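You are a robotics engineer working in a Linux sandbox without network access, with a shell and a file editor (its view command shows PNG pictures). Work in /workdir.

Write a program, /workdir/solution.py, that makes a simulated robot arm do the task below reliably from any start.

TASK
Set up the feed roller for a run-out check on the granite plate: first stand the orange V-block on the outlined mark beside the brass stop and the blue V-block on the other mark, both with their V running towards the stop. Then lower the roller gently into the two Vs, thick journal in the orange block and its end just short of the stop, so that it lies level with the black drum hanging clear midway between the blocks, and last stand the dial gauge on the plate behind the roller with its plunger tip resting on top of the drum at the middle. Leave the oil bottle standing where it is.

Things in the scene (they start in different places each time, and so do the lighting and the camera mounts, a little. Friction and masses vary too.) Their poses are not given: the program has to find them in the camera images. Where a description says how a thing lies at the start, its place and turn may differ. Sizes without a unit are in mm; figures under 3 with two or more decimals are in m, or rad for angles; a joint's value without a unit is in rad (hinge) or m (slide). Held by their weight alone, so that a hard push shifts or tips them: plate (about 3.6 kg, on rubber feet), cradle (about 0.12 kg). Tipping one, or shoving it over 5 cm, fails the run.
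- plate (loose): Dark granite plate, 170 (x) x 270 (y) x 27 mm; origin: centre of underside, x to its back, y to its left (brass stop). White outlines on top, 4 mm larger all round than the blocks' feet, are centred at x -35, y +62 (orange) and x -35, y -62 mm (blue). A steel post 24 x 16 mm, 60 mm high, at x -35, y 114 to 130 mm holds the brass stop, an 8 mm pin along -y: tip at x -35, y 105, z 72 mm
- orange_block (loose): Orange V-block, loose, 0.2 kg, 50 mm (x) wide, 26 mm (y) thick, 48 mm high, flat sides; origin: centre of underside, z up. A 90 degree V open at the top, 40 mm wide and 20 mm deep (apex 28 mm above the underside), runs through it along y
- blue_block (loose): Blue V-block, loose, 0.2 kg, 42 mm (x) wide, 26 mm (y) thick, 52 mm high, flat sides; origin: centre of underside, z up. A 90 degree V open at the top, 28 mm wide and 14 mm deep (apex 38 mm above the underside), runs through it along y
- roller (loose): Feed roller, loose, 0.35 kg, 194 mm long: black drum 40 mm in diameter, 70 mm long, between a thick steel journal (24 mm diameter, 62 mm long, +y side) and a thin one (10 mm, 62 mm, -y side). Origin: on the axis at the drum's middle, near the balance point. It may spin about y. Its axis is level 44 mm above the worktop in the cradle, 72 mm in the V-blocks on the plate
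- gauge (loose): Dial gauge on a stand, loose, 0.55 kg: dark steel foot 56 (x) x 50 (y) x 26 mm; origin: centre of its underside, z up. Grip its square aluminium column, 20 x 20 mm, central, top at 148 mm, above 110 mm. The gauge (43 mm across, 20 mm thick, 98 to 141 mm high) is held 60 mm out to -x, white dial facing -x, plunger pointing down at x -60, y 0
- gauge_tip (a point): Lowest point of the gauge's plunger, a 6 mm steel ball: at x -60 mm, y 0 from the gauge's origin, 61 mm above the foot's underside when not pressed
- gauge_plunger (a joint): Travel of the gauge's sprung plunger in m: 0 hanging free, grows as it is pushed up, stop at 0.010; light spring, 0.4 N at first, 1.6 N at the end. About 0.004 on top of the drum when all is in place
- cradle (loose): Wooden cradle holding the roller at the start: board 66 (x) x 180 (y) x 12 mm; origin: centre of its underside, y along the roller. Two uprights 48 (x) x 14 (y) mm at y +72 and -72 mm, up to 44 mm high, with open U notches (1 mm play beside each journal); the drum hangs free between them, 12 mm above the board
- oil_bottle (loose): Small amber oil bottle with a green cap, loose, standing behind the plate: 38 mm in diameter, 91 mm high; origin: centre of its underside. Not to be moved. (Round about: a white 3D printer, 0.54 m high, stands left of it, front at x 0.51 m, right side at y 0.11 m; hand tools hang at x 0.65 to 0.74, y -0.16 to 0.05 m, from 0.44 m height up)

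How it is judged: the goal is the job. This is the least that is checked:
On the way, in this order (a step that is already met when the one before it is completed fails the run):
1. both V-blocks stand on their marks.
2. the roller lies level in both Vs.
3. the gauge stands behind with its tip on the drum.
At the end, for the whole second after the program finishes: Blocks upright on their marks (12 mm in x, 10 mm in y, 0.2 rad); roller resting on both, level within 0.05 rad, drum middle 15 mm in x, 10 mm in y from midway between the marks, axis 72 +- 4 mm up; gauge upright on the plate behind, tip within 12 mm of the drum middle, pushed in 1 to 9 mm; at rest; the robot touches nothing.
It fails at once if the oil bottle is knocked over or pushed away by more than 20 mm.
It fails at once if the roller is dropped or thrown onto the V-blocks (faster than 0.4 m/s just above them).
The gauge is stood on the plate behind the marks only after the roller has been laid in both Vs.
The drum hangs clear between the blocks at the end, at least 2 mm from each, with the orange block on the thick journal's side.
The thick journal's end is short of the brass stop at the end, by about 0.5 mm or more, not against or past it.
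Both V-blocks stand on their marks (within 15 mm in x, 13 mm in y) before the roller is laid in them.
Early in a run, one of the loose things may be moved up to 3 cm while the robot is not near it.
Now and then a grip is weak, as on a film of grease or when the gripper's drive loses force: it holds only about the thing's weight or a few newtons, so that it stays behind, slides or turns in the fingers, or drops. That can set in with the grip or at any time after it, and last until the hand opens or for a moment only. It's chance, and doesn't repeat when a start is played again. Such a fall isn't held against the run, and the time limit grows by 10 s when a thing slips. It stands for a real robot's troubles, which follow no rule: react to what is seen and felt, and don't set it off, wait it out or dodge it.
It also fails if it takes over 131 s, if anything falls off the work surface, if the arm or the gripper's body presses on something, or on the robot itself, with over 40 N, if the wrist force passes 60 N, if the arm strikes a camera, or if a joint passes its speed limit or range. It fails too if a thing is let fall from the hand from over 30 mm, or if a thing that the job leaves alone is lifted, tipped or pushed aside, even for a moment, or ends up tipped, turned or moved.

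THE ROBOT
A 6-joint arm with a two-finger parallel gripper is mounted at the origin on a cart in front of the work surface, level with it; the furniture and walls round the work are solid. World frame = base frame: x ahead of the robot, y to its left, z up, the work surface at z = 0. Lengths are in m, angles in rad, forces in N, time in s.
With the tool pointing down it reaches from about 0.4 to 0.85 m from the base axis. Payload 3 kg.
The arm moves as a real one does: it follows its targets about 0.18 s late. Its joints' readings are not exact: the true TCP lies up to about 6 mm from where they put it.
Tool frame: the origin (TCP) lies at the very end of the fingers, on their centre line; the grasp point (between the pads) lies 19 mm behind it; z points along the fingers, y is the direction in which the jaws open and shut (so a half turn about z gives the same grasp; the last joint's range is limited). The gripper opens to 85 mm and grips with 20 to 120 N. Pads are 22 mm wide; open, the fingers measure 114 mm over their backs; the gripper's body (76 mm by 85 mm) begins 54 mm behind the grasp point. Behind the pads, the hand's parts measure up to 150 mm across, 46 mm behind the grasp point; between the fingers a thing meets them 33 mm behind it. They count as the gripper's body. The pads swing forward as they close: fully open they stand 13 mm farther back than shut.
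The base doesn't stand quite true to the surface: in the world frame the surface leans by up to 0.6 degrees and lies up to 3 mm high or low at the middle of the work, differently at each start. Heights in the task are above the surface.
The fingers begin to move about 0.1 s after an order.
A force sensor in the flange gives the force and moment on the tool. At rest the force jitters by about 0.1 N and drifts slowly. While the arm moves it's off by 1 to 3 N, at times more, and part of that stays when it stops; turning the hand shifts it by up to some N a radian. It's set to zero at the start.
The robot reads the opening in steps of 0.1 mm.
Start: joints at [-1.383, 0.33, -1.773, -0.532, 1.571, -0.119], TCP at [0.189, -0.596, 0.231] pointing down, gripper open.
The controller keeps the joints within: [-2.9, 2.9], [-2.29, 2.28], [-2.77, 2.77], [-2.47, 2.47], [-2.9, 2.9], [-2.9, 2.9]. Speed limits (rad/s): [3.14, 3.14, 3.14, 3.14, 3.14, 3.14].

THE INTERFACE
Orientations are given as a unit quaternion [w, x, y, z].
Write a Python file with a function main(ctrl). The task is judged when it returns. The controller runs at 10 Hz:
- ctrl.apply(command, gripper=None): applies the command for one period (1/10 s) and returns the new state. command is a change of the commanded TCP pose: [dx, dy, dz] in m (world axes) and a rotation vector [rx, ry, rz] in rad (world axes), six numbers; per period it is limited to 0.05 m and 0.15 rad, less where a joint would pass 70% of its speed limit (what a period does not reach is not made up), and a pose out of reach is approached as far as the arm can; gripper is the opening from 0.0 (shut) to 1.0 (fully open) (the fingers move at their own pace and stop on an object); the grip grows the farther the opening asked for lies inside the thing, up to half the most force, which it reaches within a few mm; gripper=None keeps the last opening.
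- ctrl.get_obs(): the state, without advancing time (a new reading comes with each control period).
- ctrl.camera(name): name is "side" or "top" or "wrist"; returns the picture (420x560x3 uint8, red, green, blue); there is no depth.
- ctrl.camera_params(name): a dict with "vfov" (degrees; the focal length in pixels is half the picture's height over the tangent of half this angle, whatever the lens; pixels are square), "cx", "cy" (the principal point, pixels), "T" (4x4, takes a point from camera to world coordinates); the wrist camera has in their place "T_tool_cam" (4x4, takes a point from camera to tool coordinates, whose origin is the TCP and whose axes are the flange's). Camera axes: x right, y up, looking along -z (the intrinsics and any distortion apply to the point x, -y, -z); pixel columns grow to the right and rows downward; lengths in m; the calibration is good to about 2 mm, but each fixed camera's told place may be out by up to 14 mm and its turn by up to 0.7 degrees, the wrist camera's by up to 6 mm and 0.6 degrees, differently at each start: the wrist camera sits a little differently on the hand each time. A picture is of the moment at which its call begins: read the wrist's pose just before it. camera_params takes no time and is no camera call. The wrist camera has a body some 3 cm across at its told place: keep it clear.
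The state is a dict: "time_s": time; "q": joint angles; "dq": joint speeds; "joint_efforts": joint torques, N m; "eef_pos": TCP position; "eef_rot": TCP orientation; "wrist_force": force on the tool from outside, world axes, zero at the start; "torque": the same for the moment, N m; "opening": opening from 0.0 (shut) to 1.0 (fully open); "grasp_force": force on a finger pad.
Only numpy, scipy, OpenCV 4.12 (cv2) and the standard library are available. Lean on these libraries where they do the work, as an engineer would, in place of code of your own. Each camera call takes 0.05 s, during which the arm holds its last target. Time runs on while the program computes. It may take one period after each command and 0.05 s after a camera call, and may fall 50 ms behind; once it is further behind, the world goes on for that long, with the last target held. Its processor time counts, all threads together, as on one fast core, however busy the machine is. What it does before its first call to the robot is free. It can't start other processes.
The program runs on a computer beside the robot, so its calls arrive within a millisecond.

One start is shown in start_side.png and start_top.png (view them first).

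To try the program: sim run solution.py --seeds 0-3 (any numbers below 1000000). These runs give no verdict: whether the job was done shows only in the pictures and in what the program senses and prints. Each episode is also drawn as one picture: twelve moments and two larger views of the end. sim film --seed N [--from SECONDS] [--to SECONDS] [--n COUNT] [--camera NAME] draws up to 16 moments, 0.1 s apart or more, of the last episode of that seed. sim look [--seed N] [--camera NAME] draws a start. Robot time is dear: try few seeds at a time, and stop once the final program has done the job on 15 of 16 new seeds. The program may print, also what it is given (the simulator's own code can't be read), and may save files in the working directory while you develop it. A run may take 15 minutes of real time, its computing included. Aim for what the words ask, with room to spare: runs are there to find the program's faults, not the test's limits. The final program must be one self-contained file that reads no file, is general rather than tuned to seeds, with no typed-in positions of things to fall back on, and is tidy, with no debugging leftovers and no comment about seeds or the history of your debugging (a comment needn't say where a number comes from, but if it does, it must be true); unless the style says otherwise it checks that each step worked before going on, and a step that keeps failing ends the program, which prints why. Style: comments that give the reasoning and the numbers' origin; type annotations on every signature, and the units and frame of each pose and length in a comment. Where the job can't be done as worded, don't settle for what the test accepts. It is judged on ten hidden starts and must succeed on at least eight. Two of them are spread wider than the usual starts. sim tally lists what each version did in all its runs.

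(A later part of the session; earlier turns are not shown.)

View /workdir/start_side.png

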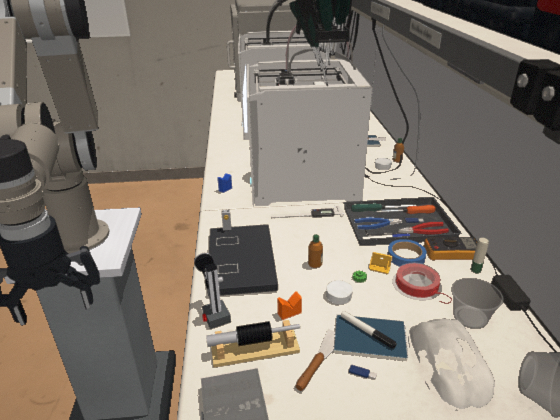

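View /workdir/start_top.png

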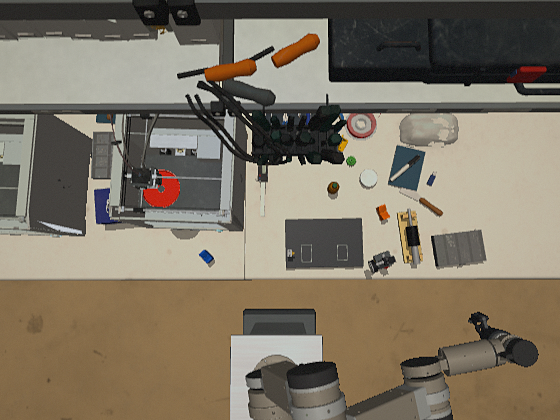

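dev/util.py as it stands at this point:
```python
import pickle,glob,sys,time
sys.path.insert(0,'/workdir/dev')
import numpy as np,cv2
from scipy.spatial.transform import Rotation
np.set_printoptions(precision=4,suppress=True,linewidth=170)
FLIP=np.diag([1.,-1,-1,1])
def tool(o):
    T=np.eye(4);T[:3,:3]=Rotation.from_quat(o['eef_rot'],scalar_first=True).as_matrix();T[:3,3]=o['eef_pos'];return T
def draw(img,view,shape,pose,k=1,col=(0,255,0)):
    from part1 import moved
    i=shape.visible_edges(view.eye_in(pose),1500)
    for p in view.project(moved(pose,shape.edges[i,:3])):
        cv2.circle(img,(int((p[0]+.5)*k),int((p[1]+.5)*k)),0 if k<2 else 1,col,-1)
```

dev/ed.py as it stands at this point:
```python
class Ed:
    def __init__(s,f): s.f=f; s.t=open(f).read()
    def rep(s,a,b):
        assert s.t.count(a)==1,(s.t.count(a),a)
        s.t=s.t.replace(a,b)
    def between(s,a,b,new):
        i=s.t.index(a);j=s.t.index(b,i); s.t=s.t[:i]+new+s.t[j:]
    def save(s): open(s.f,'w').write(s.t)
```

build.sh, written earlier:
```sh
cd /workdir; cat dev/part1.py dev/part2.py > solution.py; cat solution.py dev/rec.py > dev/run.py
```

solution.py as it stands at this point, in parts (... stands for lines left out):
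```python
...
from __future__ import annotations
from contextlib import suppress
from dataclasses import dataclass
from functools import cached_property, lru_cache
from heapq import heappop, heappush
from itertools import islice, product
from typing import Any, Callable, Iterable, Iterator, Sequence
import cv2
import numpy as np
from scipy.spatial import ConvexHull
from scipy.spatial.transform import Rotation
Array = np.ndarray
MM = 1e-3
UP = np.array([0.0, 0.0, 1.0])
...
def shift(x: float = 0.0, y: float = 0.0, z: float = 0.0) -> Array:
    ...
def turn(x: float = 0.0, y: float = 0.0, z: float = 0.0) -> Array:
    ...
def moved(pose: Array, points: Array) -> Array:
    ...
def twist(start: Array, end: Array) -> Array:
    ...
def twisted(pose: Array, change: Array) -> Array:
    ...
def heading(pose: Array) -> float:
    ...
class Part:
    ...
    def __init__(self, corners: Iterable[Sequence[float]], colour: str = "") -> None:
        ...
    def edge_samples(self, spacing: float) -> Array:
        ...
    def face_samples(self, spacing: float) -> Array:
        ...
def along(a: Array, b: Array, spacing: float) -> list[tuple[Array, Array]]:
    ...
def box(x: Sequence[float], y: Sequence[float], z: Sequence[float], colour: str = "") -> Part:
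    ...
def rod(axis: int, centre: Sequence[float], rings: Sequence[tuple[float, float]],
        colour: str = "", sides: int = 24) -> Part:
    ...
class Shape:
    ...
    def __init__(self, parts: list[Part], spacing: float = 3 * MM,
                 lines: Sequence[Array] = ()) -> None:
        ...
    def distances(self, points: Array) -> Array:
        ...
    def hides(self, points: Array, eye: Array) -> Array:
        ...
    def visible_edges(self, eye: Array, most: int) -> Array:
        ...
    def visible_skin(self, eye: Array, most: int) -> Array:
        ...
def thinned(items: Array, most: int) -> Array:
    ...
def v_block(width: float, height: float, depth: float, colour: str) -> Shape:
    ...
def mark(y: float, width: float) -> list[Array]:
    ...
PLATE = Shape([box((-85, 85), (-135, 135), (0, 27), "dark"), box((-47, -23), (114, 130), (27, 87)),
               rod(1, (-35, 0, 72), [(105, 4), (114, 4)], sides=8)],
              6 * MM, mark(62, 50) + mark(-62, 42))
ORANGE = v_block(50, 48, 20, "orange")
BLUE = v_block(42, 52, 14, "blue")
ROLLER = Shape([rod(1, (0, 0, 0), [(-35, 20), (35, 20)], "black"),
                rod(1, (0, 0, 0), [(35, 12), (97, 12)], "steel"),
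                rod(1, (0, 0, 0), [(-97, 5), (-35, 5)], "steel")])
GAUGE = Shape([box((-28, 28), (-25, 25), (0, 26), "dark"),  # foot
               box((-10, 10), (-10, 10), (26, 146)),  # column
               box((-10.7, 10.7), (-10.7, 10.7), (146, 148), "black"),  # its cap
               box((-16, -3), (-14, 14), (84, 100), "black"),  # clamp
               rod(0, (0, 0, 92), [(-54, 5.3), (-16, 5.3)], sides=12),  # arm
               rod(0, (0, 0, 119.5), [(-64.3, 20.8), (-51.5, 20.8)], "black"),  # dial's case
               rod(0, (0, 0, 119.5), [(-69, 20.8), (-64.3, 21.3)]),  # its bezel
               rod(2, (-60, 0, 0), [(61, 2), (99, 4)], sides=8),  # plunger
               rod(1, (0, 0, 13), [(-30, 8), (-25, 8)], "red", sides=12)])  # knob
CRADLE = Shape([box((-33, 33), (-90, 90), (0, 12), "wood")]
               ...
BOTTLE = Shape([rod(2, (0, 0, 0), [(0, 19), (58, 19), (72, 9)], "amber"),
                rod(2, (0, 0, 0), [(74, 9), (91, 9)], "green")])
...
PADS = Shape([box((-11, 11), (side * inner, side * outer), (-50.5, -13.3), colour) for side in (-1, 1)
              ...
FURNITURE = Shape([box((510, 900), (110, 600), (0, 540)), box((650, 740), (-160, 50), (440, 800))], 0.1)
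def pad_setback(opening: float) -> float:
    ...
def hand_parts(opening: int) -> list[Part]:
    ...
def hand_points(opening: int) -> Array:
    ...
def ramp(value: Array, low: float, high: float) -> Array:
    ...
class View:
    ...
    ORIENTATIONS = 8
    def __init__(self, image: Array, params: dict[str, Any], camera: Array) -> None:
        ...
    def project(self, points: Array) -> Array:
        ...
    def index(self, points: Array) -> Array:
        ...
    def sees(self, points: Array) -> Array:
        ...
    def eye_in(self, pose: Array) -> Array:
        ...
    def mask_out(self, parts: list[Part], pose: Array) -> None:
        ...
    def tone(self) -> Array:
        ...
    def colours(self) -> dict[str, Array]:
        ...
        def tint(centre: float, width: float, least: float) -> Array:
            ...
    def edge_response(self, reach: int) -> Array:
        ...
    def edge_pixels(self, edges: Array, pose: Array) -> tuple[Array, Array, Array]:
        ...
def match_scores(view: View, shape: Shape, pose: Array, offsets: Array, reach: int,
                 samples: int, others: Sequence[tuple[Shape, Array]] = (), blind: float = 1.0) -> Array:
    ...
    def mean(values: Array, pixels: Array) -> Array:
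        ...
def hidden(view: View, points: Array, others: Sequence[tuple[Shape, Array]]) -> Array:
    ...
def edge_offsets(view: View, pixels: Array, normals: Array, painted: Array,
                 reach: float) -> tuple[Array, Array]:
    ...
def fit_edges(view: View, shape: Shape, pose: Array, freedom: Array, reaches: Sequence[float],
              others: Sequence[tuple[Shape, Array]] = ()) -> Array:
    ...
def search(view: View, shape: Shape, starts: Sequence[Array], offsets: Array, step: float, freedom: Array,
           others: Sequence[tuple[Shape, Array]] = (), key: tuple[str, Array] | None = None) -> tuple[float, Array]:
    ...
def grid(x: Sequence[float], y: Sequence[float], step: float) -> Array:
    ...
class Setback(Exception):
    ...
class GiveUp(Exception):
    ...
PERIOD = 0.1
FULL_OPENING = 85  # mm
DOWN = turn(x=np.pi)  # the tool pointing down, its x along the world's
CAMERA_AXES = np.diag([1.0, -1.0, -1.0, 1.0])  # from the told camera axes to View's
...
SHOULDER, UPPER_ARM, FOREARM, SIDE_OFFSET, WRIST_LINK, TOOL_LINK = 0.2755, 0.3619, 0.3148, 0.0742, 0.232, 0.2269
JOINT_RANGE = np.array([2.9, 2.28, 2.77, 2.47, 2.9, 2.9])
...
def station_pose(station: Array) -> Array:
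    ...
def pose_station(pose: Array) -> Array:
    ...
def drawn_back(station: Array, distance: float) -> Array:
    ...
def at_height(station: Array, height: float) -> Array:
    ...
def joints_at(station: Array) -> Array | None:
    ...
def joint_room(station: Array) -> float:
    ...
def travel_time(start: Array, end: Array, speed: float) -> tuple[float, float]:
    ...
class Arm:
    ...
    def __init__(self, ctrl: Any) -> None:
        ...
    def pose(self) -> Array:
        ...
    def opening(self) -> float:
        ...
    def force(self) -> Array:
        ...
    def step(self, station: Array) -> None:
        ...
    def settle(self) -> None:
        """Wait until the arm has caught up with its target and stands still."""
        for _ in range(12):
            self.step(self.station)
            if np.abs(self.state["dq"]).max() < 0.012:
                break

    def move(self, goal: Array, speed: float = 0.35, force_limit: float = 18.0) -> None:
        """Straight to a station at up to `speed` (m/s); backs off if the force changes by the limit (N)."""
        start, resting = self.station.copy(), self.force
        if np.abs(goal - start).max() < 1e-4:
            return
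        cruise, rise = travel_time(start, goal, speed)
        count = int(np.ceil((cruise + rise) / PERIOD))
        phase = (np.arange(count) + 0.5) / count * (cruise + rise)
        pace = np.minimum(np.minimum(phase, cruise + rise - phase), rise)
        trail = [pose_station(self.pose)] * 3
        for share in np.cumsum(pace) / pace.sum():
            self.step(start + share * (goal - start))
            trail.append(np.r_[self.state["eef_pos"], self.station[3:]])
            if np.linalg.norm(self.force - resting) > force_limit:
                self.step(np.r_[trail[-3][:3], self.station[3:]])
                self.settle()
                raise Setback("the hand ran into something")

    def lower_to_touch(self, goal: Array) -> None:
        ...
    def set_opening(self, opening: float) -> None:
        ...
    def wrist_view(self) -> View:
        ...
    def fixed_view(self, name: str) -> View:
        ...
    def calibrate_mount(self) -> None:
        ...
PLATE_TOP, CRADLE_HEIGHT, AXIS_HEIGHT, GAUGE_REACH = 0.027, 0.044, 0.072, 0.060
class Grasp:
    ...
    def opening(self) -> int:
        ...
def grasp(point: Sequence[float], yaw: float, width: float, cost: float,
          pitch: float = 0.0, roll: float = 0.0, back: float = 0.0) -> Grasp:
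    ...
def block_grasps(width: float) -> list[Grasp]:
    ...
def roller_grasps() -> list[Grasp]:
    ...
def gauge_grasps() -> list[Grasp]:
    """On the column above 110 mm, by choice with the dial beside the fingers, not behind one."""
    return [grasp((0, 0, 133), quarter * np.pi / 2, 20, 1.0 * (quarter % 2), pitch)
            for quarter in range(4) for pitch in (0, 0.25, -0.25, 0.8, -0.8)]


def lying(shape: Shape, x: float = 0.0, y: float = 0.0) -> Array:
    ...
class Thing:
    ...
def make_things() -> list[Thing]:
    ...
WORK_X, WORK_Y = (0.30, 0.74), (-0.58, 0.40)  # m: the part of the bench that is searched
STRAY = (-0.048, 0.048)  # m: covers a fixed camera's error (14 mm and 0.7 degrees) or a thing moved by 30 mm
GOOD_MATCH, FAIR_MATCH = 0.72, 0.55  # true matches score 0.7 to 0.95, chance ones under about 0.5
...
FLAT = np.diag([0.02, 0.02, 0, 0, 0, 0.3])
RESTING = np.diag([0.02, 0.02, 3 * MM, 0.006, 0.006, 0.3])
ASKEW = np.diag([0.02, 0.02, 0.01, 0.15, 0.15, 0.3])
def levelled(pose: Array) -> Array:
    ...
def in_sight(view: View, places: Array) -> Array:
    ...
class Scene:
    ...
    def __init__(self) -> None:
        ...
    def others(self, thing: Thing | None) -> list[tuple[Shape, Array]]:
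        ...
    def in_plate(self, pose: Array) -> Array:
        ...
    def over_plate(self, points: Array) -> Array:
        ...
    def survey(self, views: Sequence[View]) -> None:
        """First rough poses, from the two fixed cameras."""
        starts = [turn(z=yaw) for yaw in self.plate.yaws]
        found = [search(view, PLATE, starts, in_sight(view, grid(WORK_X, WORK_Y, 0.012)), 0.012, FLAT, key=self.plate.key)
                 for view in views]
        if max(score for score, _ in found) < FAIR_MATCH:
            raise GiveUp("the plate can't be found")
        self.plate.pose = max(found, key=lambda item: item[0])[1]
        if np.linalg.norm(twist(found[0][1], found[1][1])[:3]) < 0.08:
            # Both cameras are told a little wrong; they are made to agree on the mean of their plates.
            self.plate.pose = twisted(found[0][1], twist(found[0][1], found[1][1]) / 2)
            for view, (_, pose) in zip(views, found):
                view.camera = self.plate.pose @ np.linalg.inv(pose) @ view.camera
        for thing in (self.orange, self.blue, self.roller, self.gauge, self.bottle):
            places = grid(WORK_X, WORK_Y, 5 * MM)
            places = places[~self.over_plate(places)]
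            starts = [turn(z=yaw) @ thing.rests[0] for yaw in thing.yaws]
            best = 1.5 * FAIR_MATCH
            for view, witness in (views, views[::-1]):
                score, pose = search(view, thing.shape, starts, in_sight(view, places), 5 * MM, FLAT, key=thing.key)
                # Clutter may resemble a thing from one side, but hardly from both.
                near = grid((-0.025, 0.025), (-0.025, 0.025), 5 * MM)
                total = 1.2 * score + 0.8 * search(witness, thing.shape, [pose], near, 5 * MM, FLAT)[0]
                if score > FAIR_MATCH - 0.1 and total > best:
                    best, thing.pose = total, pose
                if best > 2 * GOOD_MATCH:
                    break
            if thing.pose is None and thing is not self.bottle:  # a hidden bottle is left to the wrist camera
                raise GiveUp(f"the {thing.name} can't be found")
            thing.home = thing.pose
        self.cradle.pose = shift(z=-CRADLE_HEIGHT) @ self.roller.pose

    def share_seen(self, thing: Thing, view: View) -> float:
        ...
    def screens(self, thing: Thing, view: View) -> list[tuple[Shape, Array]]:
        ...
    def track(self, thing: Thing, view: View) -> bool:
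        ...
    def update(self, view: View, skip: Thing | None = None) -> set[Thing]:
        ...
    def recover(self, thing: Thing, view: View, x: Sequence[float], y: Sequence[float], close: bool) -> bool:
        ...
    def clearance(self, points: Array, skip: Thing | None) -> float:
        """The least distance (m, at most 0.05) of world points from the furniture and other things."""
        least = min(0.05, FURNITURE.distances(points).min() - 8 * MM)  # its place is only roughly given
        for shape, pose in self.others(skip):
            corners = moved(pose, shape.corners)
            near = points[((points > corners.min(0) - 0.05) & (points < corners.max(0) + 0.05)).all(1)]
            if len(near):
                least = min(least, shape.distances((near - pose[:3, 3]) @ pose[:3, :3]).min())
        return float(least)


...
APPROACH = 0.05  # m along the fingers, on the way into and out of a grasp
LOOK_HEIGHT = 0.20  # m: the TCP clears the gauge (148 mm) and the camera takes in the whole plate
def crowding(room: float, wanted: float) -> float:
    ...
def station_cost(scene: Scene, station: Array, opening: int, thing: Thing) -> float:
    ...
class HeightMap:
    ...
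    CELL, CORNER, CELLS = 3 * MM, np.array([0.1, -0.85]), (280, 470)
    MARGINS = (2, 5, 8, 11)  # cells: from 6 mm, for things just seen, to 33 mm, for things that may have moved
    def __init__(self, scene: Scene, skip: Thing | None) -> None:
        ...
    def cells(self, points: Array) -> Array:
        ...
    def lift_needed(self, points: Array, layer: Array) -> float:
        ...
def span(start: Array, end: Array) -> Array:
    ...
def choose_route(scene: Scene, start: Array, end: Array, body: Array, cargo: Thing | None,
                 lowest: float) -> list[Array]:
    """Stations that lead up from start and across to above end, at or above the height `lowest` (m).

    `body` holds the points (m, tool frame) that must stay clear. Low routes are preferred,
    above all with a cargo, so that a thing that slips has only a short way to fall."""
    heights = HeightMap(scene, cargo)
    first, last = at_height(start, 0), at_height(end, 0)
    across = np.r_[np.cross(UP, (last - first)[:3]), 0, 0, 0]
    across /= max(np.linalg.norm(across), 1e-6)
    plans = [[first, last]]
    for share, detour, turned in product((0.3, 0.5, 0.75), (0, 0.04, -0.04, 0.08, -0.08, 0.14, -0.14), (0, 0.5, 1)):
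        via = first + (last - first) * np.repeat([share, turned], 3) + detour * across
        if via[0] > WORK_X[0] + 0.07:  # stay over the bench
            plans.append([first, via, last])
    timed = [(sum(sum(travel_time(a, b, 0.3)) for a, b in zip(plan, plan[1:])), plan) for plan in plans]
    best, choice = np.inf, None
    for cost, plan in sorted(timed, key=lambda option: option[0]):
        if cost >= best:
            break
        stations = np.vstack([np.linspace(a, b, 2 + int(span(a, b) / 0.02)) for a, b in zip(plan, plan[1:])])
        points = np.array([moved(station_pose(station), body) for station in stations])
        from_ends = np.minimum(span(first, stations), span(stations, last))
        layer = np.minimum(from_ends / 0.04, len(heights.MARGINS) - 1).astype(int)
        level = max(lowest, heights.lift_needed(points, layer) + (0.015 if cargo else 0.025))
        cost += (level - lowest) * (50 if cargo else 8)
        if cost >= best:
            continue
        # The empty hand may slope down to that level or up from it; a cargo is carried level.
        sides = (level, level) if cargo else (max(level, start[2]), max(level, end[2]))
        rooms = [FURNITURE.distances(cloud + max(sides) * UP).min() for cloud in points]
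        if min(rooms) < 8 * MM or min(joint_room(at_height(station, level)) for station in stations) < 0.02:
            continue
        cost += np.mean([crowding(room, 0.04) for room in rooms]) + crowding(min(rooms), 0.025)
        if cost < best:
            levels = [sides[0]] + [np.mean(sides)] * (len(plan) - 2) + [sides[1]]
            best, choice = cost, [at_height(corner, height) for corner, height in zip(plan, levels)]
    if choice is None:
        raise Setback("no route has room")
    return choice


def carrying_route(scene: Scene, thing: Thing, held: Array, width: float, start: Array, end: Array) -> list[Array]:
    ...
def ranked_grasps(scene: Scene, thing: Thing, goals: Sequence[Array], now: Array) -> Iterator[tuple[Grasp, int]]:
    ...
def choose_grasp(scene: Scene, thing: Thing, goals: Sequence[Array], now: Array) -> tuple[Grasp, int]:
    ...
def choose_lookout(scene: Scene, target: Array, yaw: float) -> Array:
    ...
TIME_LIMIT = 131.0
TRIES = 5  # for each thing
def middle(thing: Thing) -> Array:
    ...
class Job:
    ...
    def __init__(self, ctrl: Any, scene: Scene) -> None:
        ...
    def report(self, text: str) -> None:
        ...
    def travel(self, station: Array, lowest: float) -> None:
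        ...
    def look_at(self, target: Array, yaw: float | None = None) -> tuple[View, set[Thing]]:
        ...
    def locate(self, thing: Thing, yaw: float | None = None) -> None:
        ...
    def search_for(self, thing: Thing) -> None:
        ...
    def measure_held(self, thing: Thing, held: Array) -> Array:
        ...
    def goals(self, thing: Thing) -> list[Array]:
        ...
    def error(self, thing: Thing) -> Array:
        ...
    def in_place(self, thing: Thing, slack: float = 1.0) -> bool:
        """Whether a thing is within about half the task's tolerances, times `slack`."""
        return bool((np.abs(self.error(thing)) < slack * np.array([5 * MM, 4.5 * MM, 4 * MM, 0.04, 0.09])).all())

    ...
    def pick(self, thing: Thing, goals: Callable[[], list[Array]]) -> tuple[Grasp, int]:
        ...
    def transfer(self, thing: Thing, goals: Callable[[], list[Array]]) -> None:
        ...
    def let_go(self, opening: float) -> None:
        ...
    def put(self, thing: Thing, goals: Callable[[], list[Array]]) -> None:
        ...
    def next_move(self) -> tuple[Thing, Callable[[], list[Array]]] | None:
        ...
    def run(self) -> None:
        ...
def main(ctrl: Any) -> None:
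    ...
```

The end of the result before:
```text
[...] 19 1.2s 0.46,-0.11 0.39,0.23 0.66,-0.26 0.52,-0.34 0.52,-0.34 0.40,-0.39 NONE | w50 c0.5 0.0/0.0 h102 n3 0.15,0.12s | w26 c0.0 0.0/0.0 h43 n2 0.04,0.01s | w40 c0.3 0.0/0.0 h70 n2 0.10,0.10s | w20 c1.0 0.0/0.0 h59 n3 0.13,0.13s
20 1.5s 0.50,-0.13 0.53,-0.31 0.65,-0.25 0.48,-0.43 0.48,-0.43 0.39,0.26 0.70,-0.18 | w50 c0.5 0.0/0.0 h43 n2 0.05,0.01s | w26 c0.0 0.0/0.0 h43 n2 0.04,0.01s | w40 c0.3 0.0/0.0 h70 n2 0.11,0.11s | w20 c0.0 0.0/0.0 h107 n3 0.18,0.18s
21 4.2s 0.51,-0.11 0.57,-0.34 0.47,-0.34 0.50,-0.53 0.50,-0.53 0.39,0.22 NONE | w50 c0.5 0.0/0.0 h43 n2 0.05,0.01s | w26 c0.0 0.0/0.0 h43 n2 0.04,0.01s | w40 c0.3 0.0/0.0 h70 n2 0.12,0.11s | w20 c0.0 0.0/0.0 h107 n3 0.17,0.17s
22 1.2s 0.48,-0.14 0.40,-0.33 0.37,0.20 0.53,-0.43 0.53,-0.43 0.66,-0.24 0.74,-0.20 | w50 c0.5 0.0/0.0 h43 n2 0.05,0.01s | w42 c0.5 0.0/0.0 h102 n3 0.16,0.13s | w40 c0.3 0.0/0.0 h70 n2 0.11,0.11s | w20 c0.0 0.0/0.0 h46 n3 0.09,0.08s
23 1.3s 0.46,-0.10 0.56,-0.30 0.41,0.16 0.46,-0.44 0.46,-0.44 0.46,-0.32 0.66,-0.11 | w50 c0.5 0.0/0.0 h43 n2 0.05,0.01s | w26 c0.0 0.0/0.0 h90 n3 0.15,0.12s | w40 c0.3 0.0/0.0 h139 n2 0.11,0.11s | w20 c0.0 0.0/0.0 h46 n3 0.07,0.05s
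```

```bash
cd /workdir; sed -i 's/found\[1\]\[1\])\[:3\]) < 0.08:/found[1][1])[:3]) < 0.12:/' dev/part2.py; sh dev/build.sh; cat > dev/t6.py <<'E'
from util import *
sys.path.insert(0,'/workdir')
from solution import *
sc=Scene()
sc.plate.pose=shift(.48,-.12)@turn(z=-.1);sc.orange.pose=sc.plate.pose@shift(-.035,.062,.027);sc.roller.pose=shift(.5,-.47,.044)@turn(z=1.6);sc.cradle.pose=shift(.5,-.47,0)@turn(z=1.6)
j=Job.__new__(Job);j.scene=sc
for th in (sc.blue,sc.gauge):
  for x in (.42,.435,.45,.46):
    r=[]
    for yaw in np.arange(0,6.2 if th is sc.gauge else 3.1,.3):
        th.pose=shift(x,.21)@turn(z=yaw)
        n=len(list(ranked_grasps(sc,th,j.goals(th),np.r_[.45,-.1,.2,0,0,0])))
        try: h,i=choose_grasp(sc,th,j.goals(th),np.r_[.45,-.1,.2,0,0,0]); r.append(f'{n}:{station_cost(sc,pose_station(th.pose@h.tool),h.opening,th):.0f}')
        except Setback: r.append(f'{n}:X')
    print(th.name,x,*r)
  th.pose=j.goals(th)[0]; sc.roller.pose=j.goals(sc.roller)[0]
E
OMP_NUM_THREADS=1 python3 dev/t6.py; sim run dev/run.py --seeds 3-6
```

```text
blue block 0.42 60:0 32:0 38:0 34:0 20:0 36:0 20:1 20:0 26:0 20:0 42:0
blue block 0.435 8:2 18:0 28:1 30:0 12:0 10:0 6:X 12:2 22:0 12:0 26:0
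blue block 0.45 6:3 2:X 20:1 20:0 2:0 6:0 0:X 8:7 8:5 2:0 6:0
blue block 0.46 2:3 0:X 8:18 18:0 2:4 2:0 0:X 7:24 6:X 2:10 2:0
gauge 0.42 11:0 5:0 7:0 6:0 7:0 9:0 7:0 5:0 7:0 6:0 8:0 8:0 6:0 8:0 8:0 9:0 7:0 5:0 7:0 7:0 7:0
gauge 0.435 2:4 0:X 4:1 4:0 4:0 2:0 1:X 3:4 5:0 5:X 2:X 2:X 4:X 7:0 5:0 3:0 0:X 2:16 5:0 5:2 4:4
gauge 0.45 2:10 0:X 1:4 1:5 1:0 2:0 0:X 2:X 2:X 2:X 2:X 0:X 2:X 4:X 3:0 2:8 0:X 0:X 1:6 1:2 2:15
gauge 0.46 1:X 0:X 0:X 0:X 1:12 1:0 0:X 1:X 1:X 2:X 1:X 0:X 0:X 2:X 2:X 1:X 0:X 0:X 0:X 0:X 1:X
seed 3: ran (59.53 s, 3.63 s of it while the program computed)
  peaks (forces smoothed over 0.04 s; joint_speed as a share of its limit): {'wrist_N': 12.5, 'joint_speed': 0.39}
  printed:
     19.6 s  orange block is off its place by x -1.8, y 2.2, z -1.9 mm, lean 0.003, turn 0.010 rad
     31.8 s  blue block is off its place by x 0.1, y -0.7, z 1.4 mm, lean 0.002, turn 0.023 rad
     43.5 s  roller is off its place by x 1.3, y -0.7, z 0.7 mm, lean 0.002, turn -0.014 rad
     58.1 s  gauge is off its place by x -0.7, y -0.8, z 1.4 mm, lean 0.001, turn 0.004 rad
     58.1 s  done: blocks, roller and gauge are in place
    tag 50d56
seed 4: ran (66.44 s, 3.54 s of it while the program computed)
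  peaks (forces smoothed over 0.04 s; joint_speed as a share of its limit): {'wrist_N': 19.66, 'joint_speed': 0.67}
  printed:
     22.4 s  orange block is off its place by x -0.3, y -0.5, z -0.6 mm, lean 0.005, turn 0.015 rad
     35.4 s  blue block is off its place by x 1.1, y 0.3, z -1.7 mm, lean 0.004, turn -0.018 rad
     51.1 s  roller is off its place by x -0.3, y -1.1, z 0.9 mm, lean 0.004, turn 0.000 rad
     65.0 s  gauge is off its place by x 0.5, y 0.0, z 1.7 mm, lean 0.002, turn 0.002 rad
     65.0 s  done: blocks, roller and gauge are in place
    tag 336ac
seed 5: ran (67.58 s, 3.78 s of it while the program computed)
  peaks (forces smoothed over 0.04 s; joint_speed as a share of its limit): {'wrist_N': 13.77, 'joint_speed': 0.52}
  printed:
     24.2 s  orange block is off its place by x -0.0, y -2.8, z -1.4 mm, lean 0.002, turn 0.002 rad
     36.9 s  blue block is off its place by x 0.5, y -1.0, z -2.1 mm, lean 0.003, turn -0.014 rad
     52.0 s  roller is off its place by x 0.0, y -1.9, z 0.2 mm, lean 0.000, turn 0.005 rad
     66.1 s  gauge is off its place by x -0.9, y -1.2, z 0.6 mm, lean 0.006, turn 0.008 rad
     66.1 s  done: blocks, roller and gauge are in place
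    tag dee42
seed 6: ran (68.33 s, 3.92 s of it while the program computed)
  peaks (forces smoothed over 0.04 s; joint_speed as a share of its limit): {'wrist_N': 14.03, 'joint_speed': 0.43}
  printed:
     22.1 s  orange block is off its place by x -0.8, y 2.8, z 0.1 mm, lean 0.007, turn 0.003 rad
     35.1 s  blue block is off its place by x 0.7, y 1.0, z -0.7 mm, lean 0.005, turn -0.009 rad
     49.0 s  roller is off its place by x 0.1, y 0.1, z -0.4 mm, lean 0.004, turn 0.004 rad
     66.9 s  gauge is off its place by x 1.2, y 1.2, z -1.0 mm, lean 0.002, turn 0.002 rad
     66.9 s  done: blocks, roller and gauge are in place
    tag 0efb8
seed 3 drawn, picture: /workdir/pics/film_11_3.png
seed 4 drawn, picture: /workdir/pics/film_11_4.png
seed 5 drawn, picture: /workdir/pics/film_11_5.png
seed 6 drawn, picture: /workdir/pics/film_11_6.png
4 run
```

```bash
cd /workdir; cat > dev/t7.py <<'E'
from util import *
sys.path.insert(0,'/workdir')
from solution import *
L=[]
for f in sorted(glob.glob('dev/data/r_*')):
    log,IM,EV=pickle.load(open(f,'rb'))
    for e in EV:
        if e[0]=='search' and e[1]>2 and e[4][1,3]>.08 and e[3]>.7:
            print(f,e[2],e[4][:3,3],heading(e[4]))
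            nm,o,im,par=IM[e[1]]; v=View(im,par,e[5]); im=im.copy()
            for x,c in((.51,(0,255,0)),(.53,(255,0,0))):
              for a,b in (((x,.11,0),(x,.5,0)),((x,.11,0),(x,.11,.2)),((x,.11,0),(.7,.11,0)),((x,.11,.1),(x,.5,.1))):
                for p in v.project(np.linspace(a,b,60)): cv2.circle(im,tuple(np.clip(p,-999,999).astype(int).tolist()),1,c,-1)
            L.append(im[...,::-1]);break
L+=[L[0]]*6
cv2.imwrite('dev/z.png',np.vstack([np.hstack(L[k:k+3]) for k in (0,3)]))
E
python3 dev/t7.py
```

View /workdir/dev/z.png

```text
dev/data/r_0efb8.pkl GAUGE [0.4441 0.2188 0.0039] 0.8935425223019182
dev/data/r_311f8.pkl GAUGE [ 0.3971  0.1793 -0.0007] 3.0268871538114137
dev/data/r_336ac.pkl ORANGE [0.425  0.1797 0.001 ] 0.40359410626055336
dev/data/r_472cd.pkl BLUE [0.392  0.2812 0.    ] -3.139405109878983
dev/data/r_50d56.pkl GAUGE [ 0.4175  0.1978 -0.0001] 1.6614395348680142
dev/data/r_6d312.pkl ORANGE [ 0.4031  0.1386 -0.0004] -2.850324316637555
dev/data/r_dee42.pkl ORANGE [ 0.3914  0.2592 -0.0003] 0.6022234541683239
```

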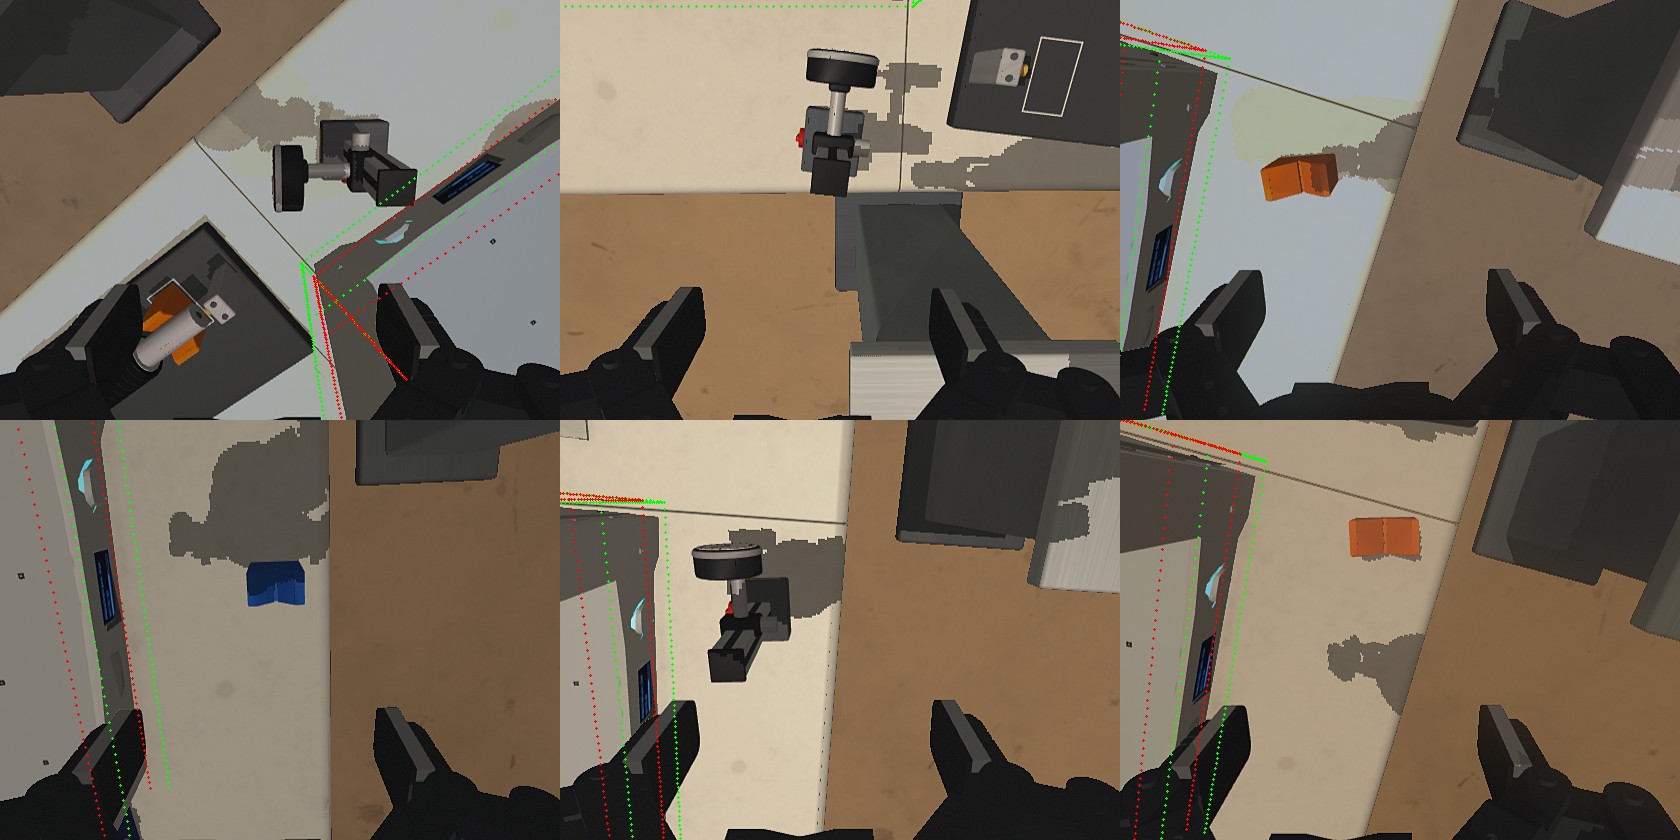

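```bash
cd /workdir; python3 - <<'E'
import sys;sys.path.insert(0,'dev')
from ed import Ed
e=Ed('dev/part2.py')
e.rep('''FURNITURE.distances(points).min() - 8 * MM)  # its place is only roughly given''','FURNITURE.distances(points).min())')
e.rep('(0, 0.25, -0.25, 0.8, -0.8)','(0, 0.2, -0.2, 0.4, -0.4, 0.8, -0.8)')
e.rep('product((0.3, 0.5, 0.75),','product((0.05, 0.3, 0.5, 0.75),')
e.rep('if min(rooms) < 8 * MM or min(','if min(rooms) < min(8 * MM, rooms[0] - MM, rooms[-1] - MM) or min(')
e.rep('''        cruise, rise = travel_time(start, goal, speed)
''','''        cruise, rise = travel_time(start, goal, speed)
        # A period that asks more than 2.2 rad/s of a joint is cut short, and the rest would be lost.
        joints = [q for q in map(joints_at, np.linspace(start, goal, 9)) if q is not None]
        cruise = max(cruise, 8 * np.abs(np.diff(joints, axis=0)).max(initial=0) / 1.8)
''')
e.rep('''            if np.abs(self.state["dq"]).max() < 0.012:
                break
''','''            if np.abs(self.state["dq"]).max() < 0.012:
                break
''')
e.rep('''        return bool((np.abs(self.error(thing)) < slack * np.array([5 * MM, 4.5 * MM, 4 * MM, 0.04, 0.09])).all())''',
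'''        height = 3 * MM if thing is self.scene.roller else 6 * MM  # a flat foot's height needs no close check
        return bool((np.abs(self.error(thing)) < slack * np.array([5 * MM, 4.5 * MM, height, 0.03, 0.09])).all())''')
e.save()
E
sh dev/build.sh; sed -i 's/(.42,.435,.45,.46)/(.435,.45,.46,.47)/' dev/t6.py; OMP_NUM_THREADS=1 python3 dev/t6.py; sim run dev/run.py --seeds 7-14 | grep -v drawn
```

```text
blue block 0.435 56:0 34:0 40:0 36:0 20:0 30:0 20:3 22:0 22:0 20:0 40:1
blue block 0.45 6:3 20:5 30:1 26:0 6:0 6:1 5:14 12:7 12:0 6:0 6:0
blue block 0.46 6:3 0:X 22:3 22:0 3:0 6:0 0:X 8:7 8:9 2:0 6:0
blue block 0.47 2:4 0:X 6:8 20:0 2:9 2:0 0:X 3:X 6:X 2:16 2:0
gauge 0.435 16:0 7:1 10:0 10:0 10:0 11:0 5:1 6:0 8:0 9:0 8:0 8:2 8:0 9:0 9:0 8:0 8:1 7:0 10:0 10:0 12:0
gauge 0.45 4:2 1:18 5:2 7:0 4:0 4:1 2:14 3:7 5:1 5:0 2:0 0:X 4:17 6:0 6:1 4:0 1:6 1:22 8:0 6:0 6:4
gauge 0.46 3:16 0:X 2:1 4:0 2:0 3:0 0:X 3:6 2:7 2:4 2:0 0:X 2:X 4:5 4:0 3:14 0:X 0:X 4:0 2:0 2:X
gauge 0.47 2:X 0:X 1:13 1:19 1:0 2:1 0:X 1:13 1:X 1:3 1:4 0:X 0:X 2:X 3:6 2:X 0:X 0:X 1:21 1:11 2:X
seed 7: ran (76.16 s, 6.11 s of it while the program computed)
  peaks (forces smoothed over 0.04 s; joint_speed as a share of its limit): {'wrist_N': 9.38, 'joint_speed': 0.48}
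  printed:
     20.3 s  orange block is off its place by x -2.2, y 0.6, z -2.3 mm, lean 0.002, turn 0.015 rad
     31.8 s  blue block is off its place by x -2.2, y -1.2, z 2.0 mm, lean 0.003, turn 0.011 rad
     45.3 s  roller is off its place by x 1.0, y -0.1, z -0.5 mm, lean 0.000, turn -0.016 rad
     55.8 s  gauge: it slipped out of the fingers
     58.4 s  gauge is off its place by x -33.6, y 361.6, z -25.3 mm, lean 0.004, turn 2.150 rad
     74.7 s  gauge is off its place by x 0.7, y -0.0, z 0.0 mm, lean 0.005, turn 0.011 rad
     74.7 s  done: blocks, roller and gauge are in place
    tag a7731
seed 8: ran (74.0 s, 4.45 s of it while the program computed)
  peaks (forces smoothed over 0.04 s; joint_speed as a share of its limit): {'wrist_N': 9.3, 'joint_speed': 0.53}
  printed:
     13.2 s  orange block: it slipped out of the fingers
     15.4 s  orange block is off its place by x -82.2, y -205.6, z -28.9 mm, lean 0.003, turn -0.895 rad
     27.2 s  orange block is off its place by x -1.0, y 0.6, z -3.0 mm, lean 0.004, turn 0.010 rad
     39.9 s  blue block is off its place by x 1.6, y 0.9, z -1.8 mm, lean 0.005, turn -0.016 rad
     52.9 s  roller is off its place by x -0.5, y -0.1, z 0.2 mm, lean 0.005, turn 0.006 rad
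     72.5 s  gauge is off its place by x 0.3, y -1.8, z -0.5 mm, lean 0.002, turn 0.004 rad
     72.5 s  done: blocks, roller and gauge are in place
    tag 5ec5d
seed 9: ran (66.42 s, 3.82 s of it while the program computed)
  peaks (forces smoothed over 0.04 s; joint_speed as a share of its limit): {'wrist_N': 15.26, 'joint_speed': 0.48}
  printed:
     21.3 s  orange block is off its place by x 0.1, y 0.4, z -3.7 mm, lean 0.002, turn 0.008 rad
     34.0 s  blue block is off its place by x 1.6, y 1.0, z 1.2 mm, lean 0.004, turn 0.035 rad
     47.4 s  roller is off its place by x 0.3, y -1.0, z 0.6 mm, lean 0.003, turn 0.002 rad
     65.0 s  gauge is off its place by x -0.6, y -0.3, z -0.8 mm, lean 0.006, turn 0.006 rad
     65.0 s  done: blocks, roller and gauge are in place
    tag 9c996
seed 10: ran (63.61 s, 3.61 s of it while the program computed)
  peaks (forces smoothed over 0.04 s; joint_speed as a share of its limit): {'wrist_N': 11.2, 'joint_speed': 0.54}
  printed:
     20.1 s  orange block is off its place by x 0.1, y -1.4, z -1.2 mm, lean 0.003, turn 0.004 rad
     32.2 s  blue block is off its place by x 2.0, y -1.0, z -2.5 mm, lean 0.003, turn 0.006 rad
     45.1 s  roller is off its place by x 0.9, y -0.2, z 0.3 mm, lean 0.002, turn 0.012 rad
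     62.2 s  gauge is off its place by x 2.5, y -0.1, z 0.2 mm, lean 0.005, turn -0.008 rad
     62.2 s  done: blocks, roller and gauge are in place
    tag d19f3
seed 11: ran (68.23 s, 4.13 s of it while the program computed)
  peaks (forces smoothed over 0.04 s; joint_speed as a share of its limit): {'wrist_N': 20.23, 'joint_speed': 0.49}
  printed:
     21.7 s  orange block is off its place by x -1.3, y -0.3, z -2.2 mm, lean 0.004, turn 0.014 rad
     37.9 s  blue block is off its place by x 2.6, y -0.3, z 1.3 mm, lean 0.001, turn 0.024 rad
     52.6 s  roller is off its place by x 0.2, y -1.5, z 0.4 mm, lean 0.006, turn -0.002 rad
     66.8 s  gauge is off its place by x -0.9, y 1.3, z -0.1 mm, lean 0.003, turn 0.003 rad
     66.8 s  done: blocks, roller and gauge are in place
    tag 419c5
seed 12: ran (70.18 s, 4.38 s of it while the program computed)
  peaks (forces smoothed over 0.04 s; joint_speed as a share of its limit): {'wrist_N': 11.59, 'joint_speed': 0.51}
  printed:
     23.2 s  orange block is off its place by x -0.3, y -1.6, z -1.5 mm, lean 0.003, turn 0.008 rad
     35.2 s  blue block is off its place by x -0.6, y 2.1, z 2.2 mm, lean 0.002, turn 0.053 rad
     54.0 s  roller is off its place by x -0.1, y 1.1, z -0.5 mm, lean 0.001, turn -0.003 rad
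     68.7 s  gauge is off its place by x -0.7, y -0.5, z 0.2 mm, lean 0.003, turn 0.000 rad
     68.7 s  done: blocks, roller and gauge are in place
    tag 81934
seed 13: ran (68.98 s, 4.68 s of it while the program computed)
  peaks (forces smoothed over 0.04 s; joint_speed as a share of its limit): {'wrist_N': 18.46, 'joint_speed': 0.53}
  printed:
     22.8 s  orange block is off its place by x 1.4, y -2.0, z 0.5 mm, lean 0.003, turn -0.027 rad
     39.6 s  blue block is off its place by x 1.4, y 1.0, z -2.2 mm, lean 0.000, turn -0.005 rad
     54.5 s  roller is off its place by x -0.1, y -2.5, z 1.4 mm, lean 0.005, turn 0.002 rad
     67.5 s  gauge is off its place by x 0.5, y -0.4, z -0.3 mm, lean 0.002, turn -0.001 rad
     67.5 s  done: blocks, roller and gauge are in place
    tag 765e0
seed 14: ran (63.88 s, 4.17 s of it while the program computed)
  peaks (forces smoothed over 0.04 s; joint_speed as a share of its limit): {'wrist_N': 21.71, 'joint_speed': 0.39}
  printed:
     20.5 s  orange block is off its place by x -0.7, y -1.5, z -0.3 mm, lean 0.003, turn -0.000 rad
     32.2 s  blue block is off its place by x -0.1, y 2.1, z 2.8 mm, lean 0.004, turn 0.056 rad
     46.4 s  roller is off its place by x 0.2, y -2.5, z 0.1 mm, lean 0.004, turn 0.003 rad
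     62.4 s  gauge is off its place by x -1.4, y -0.2, z 2.3 mm, lean 0.001, turn 0.002 rad
     62.4 s  done: blocks, roller and gauge are in place
    tag 74cd9
8 run
```

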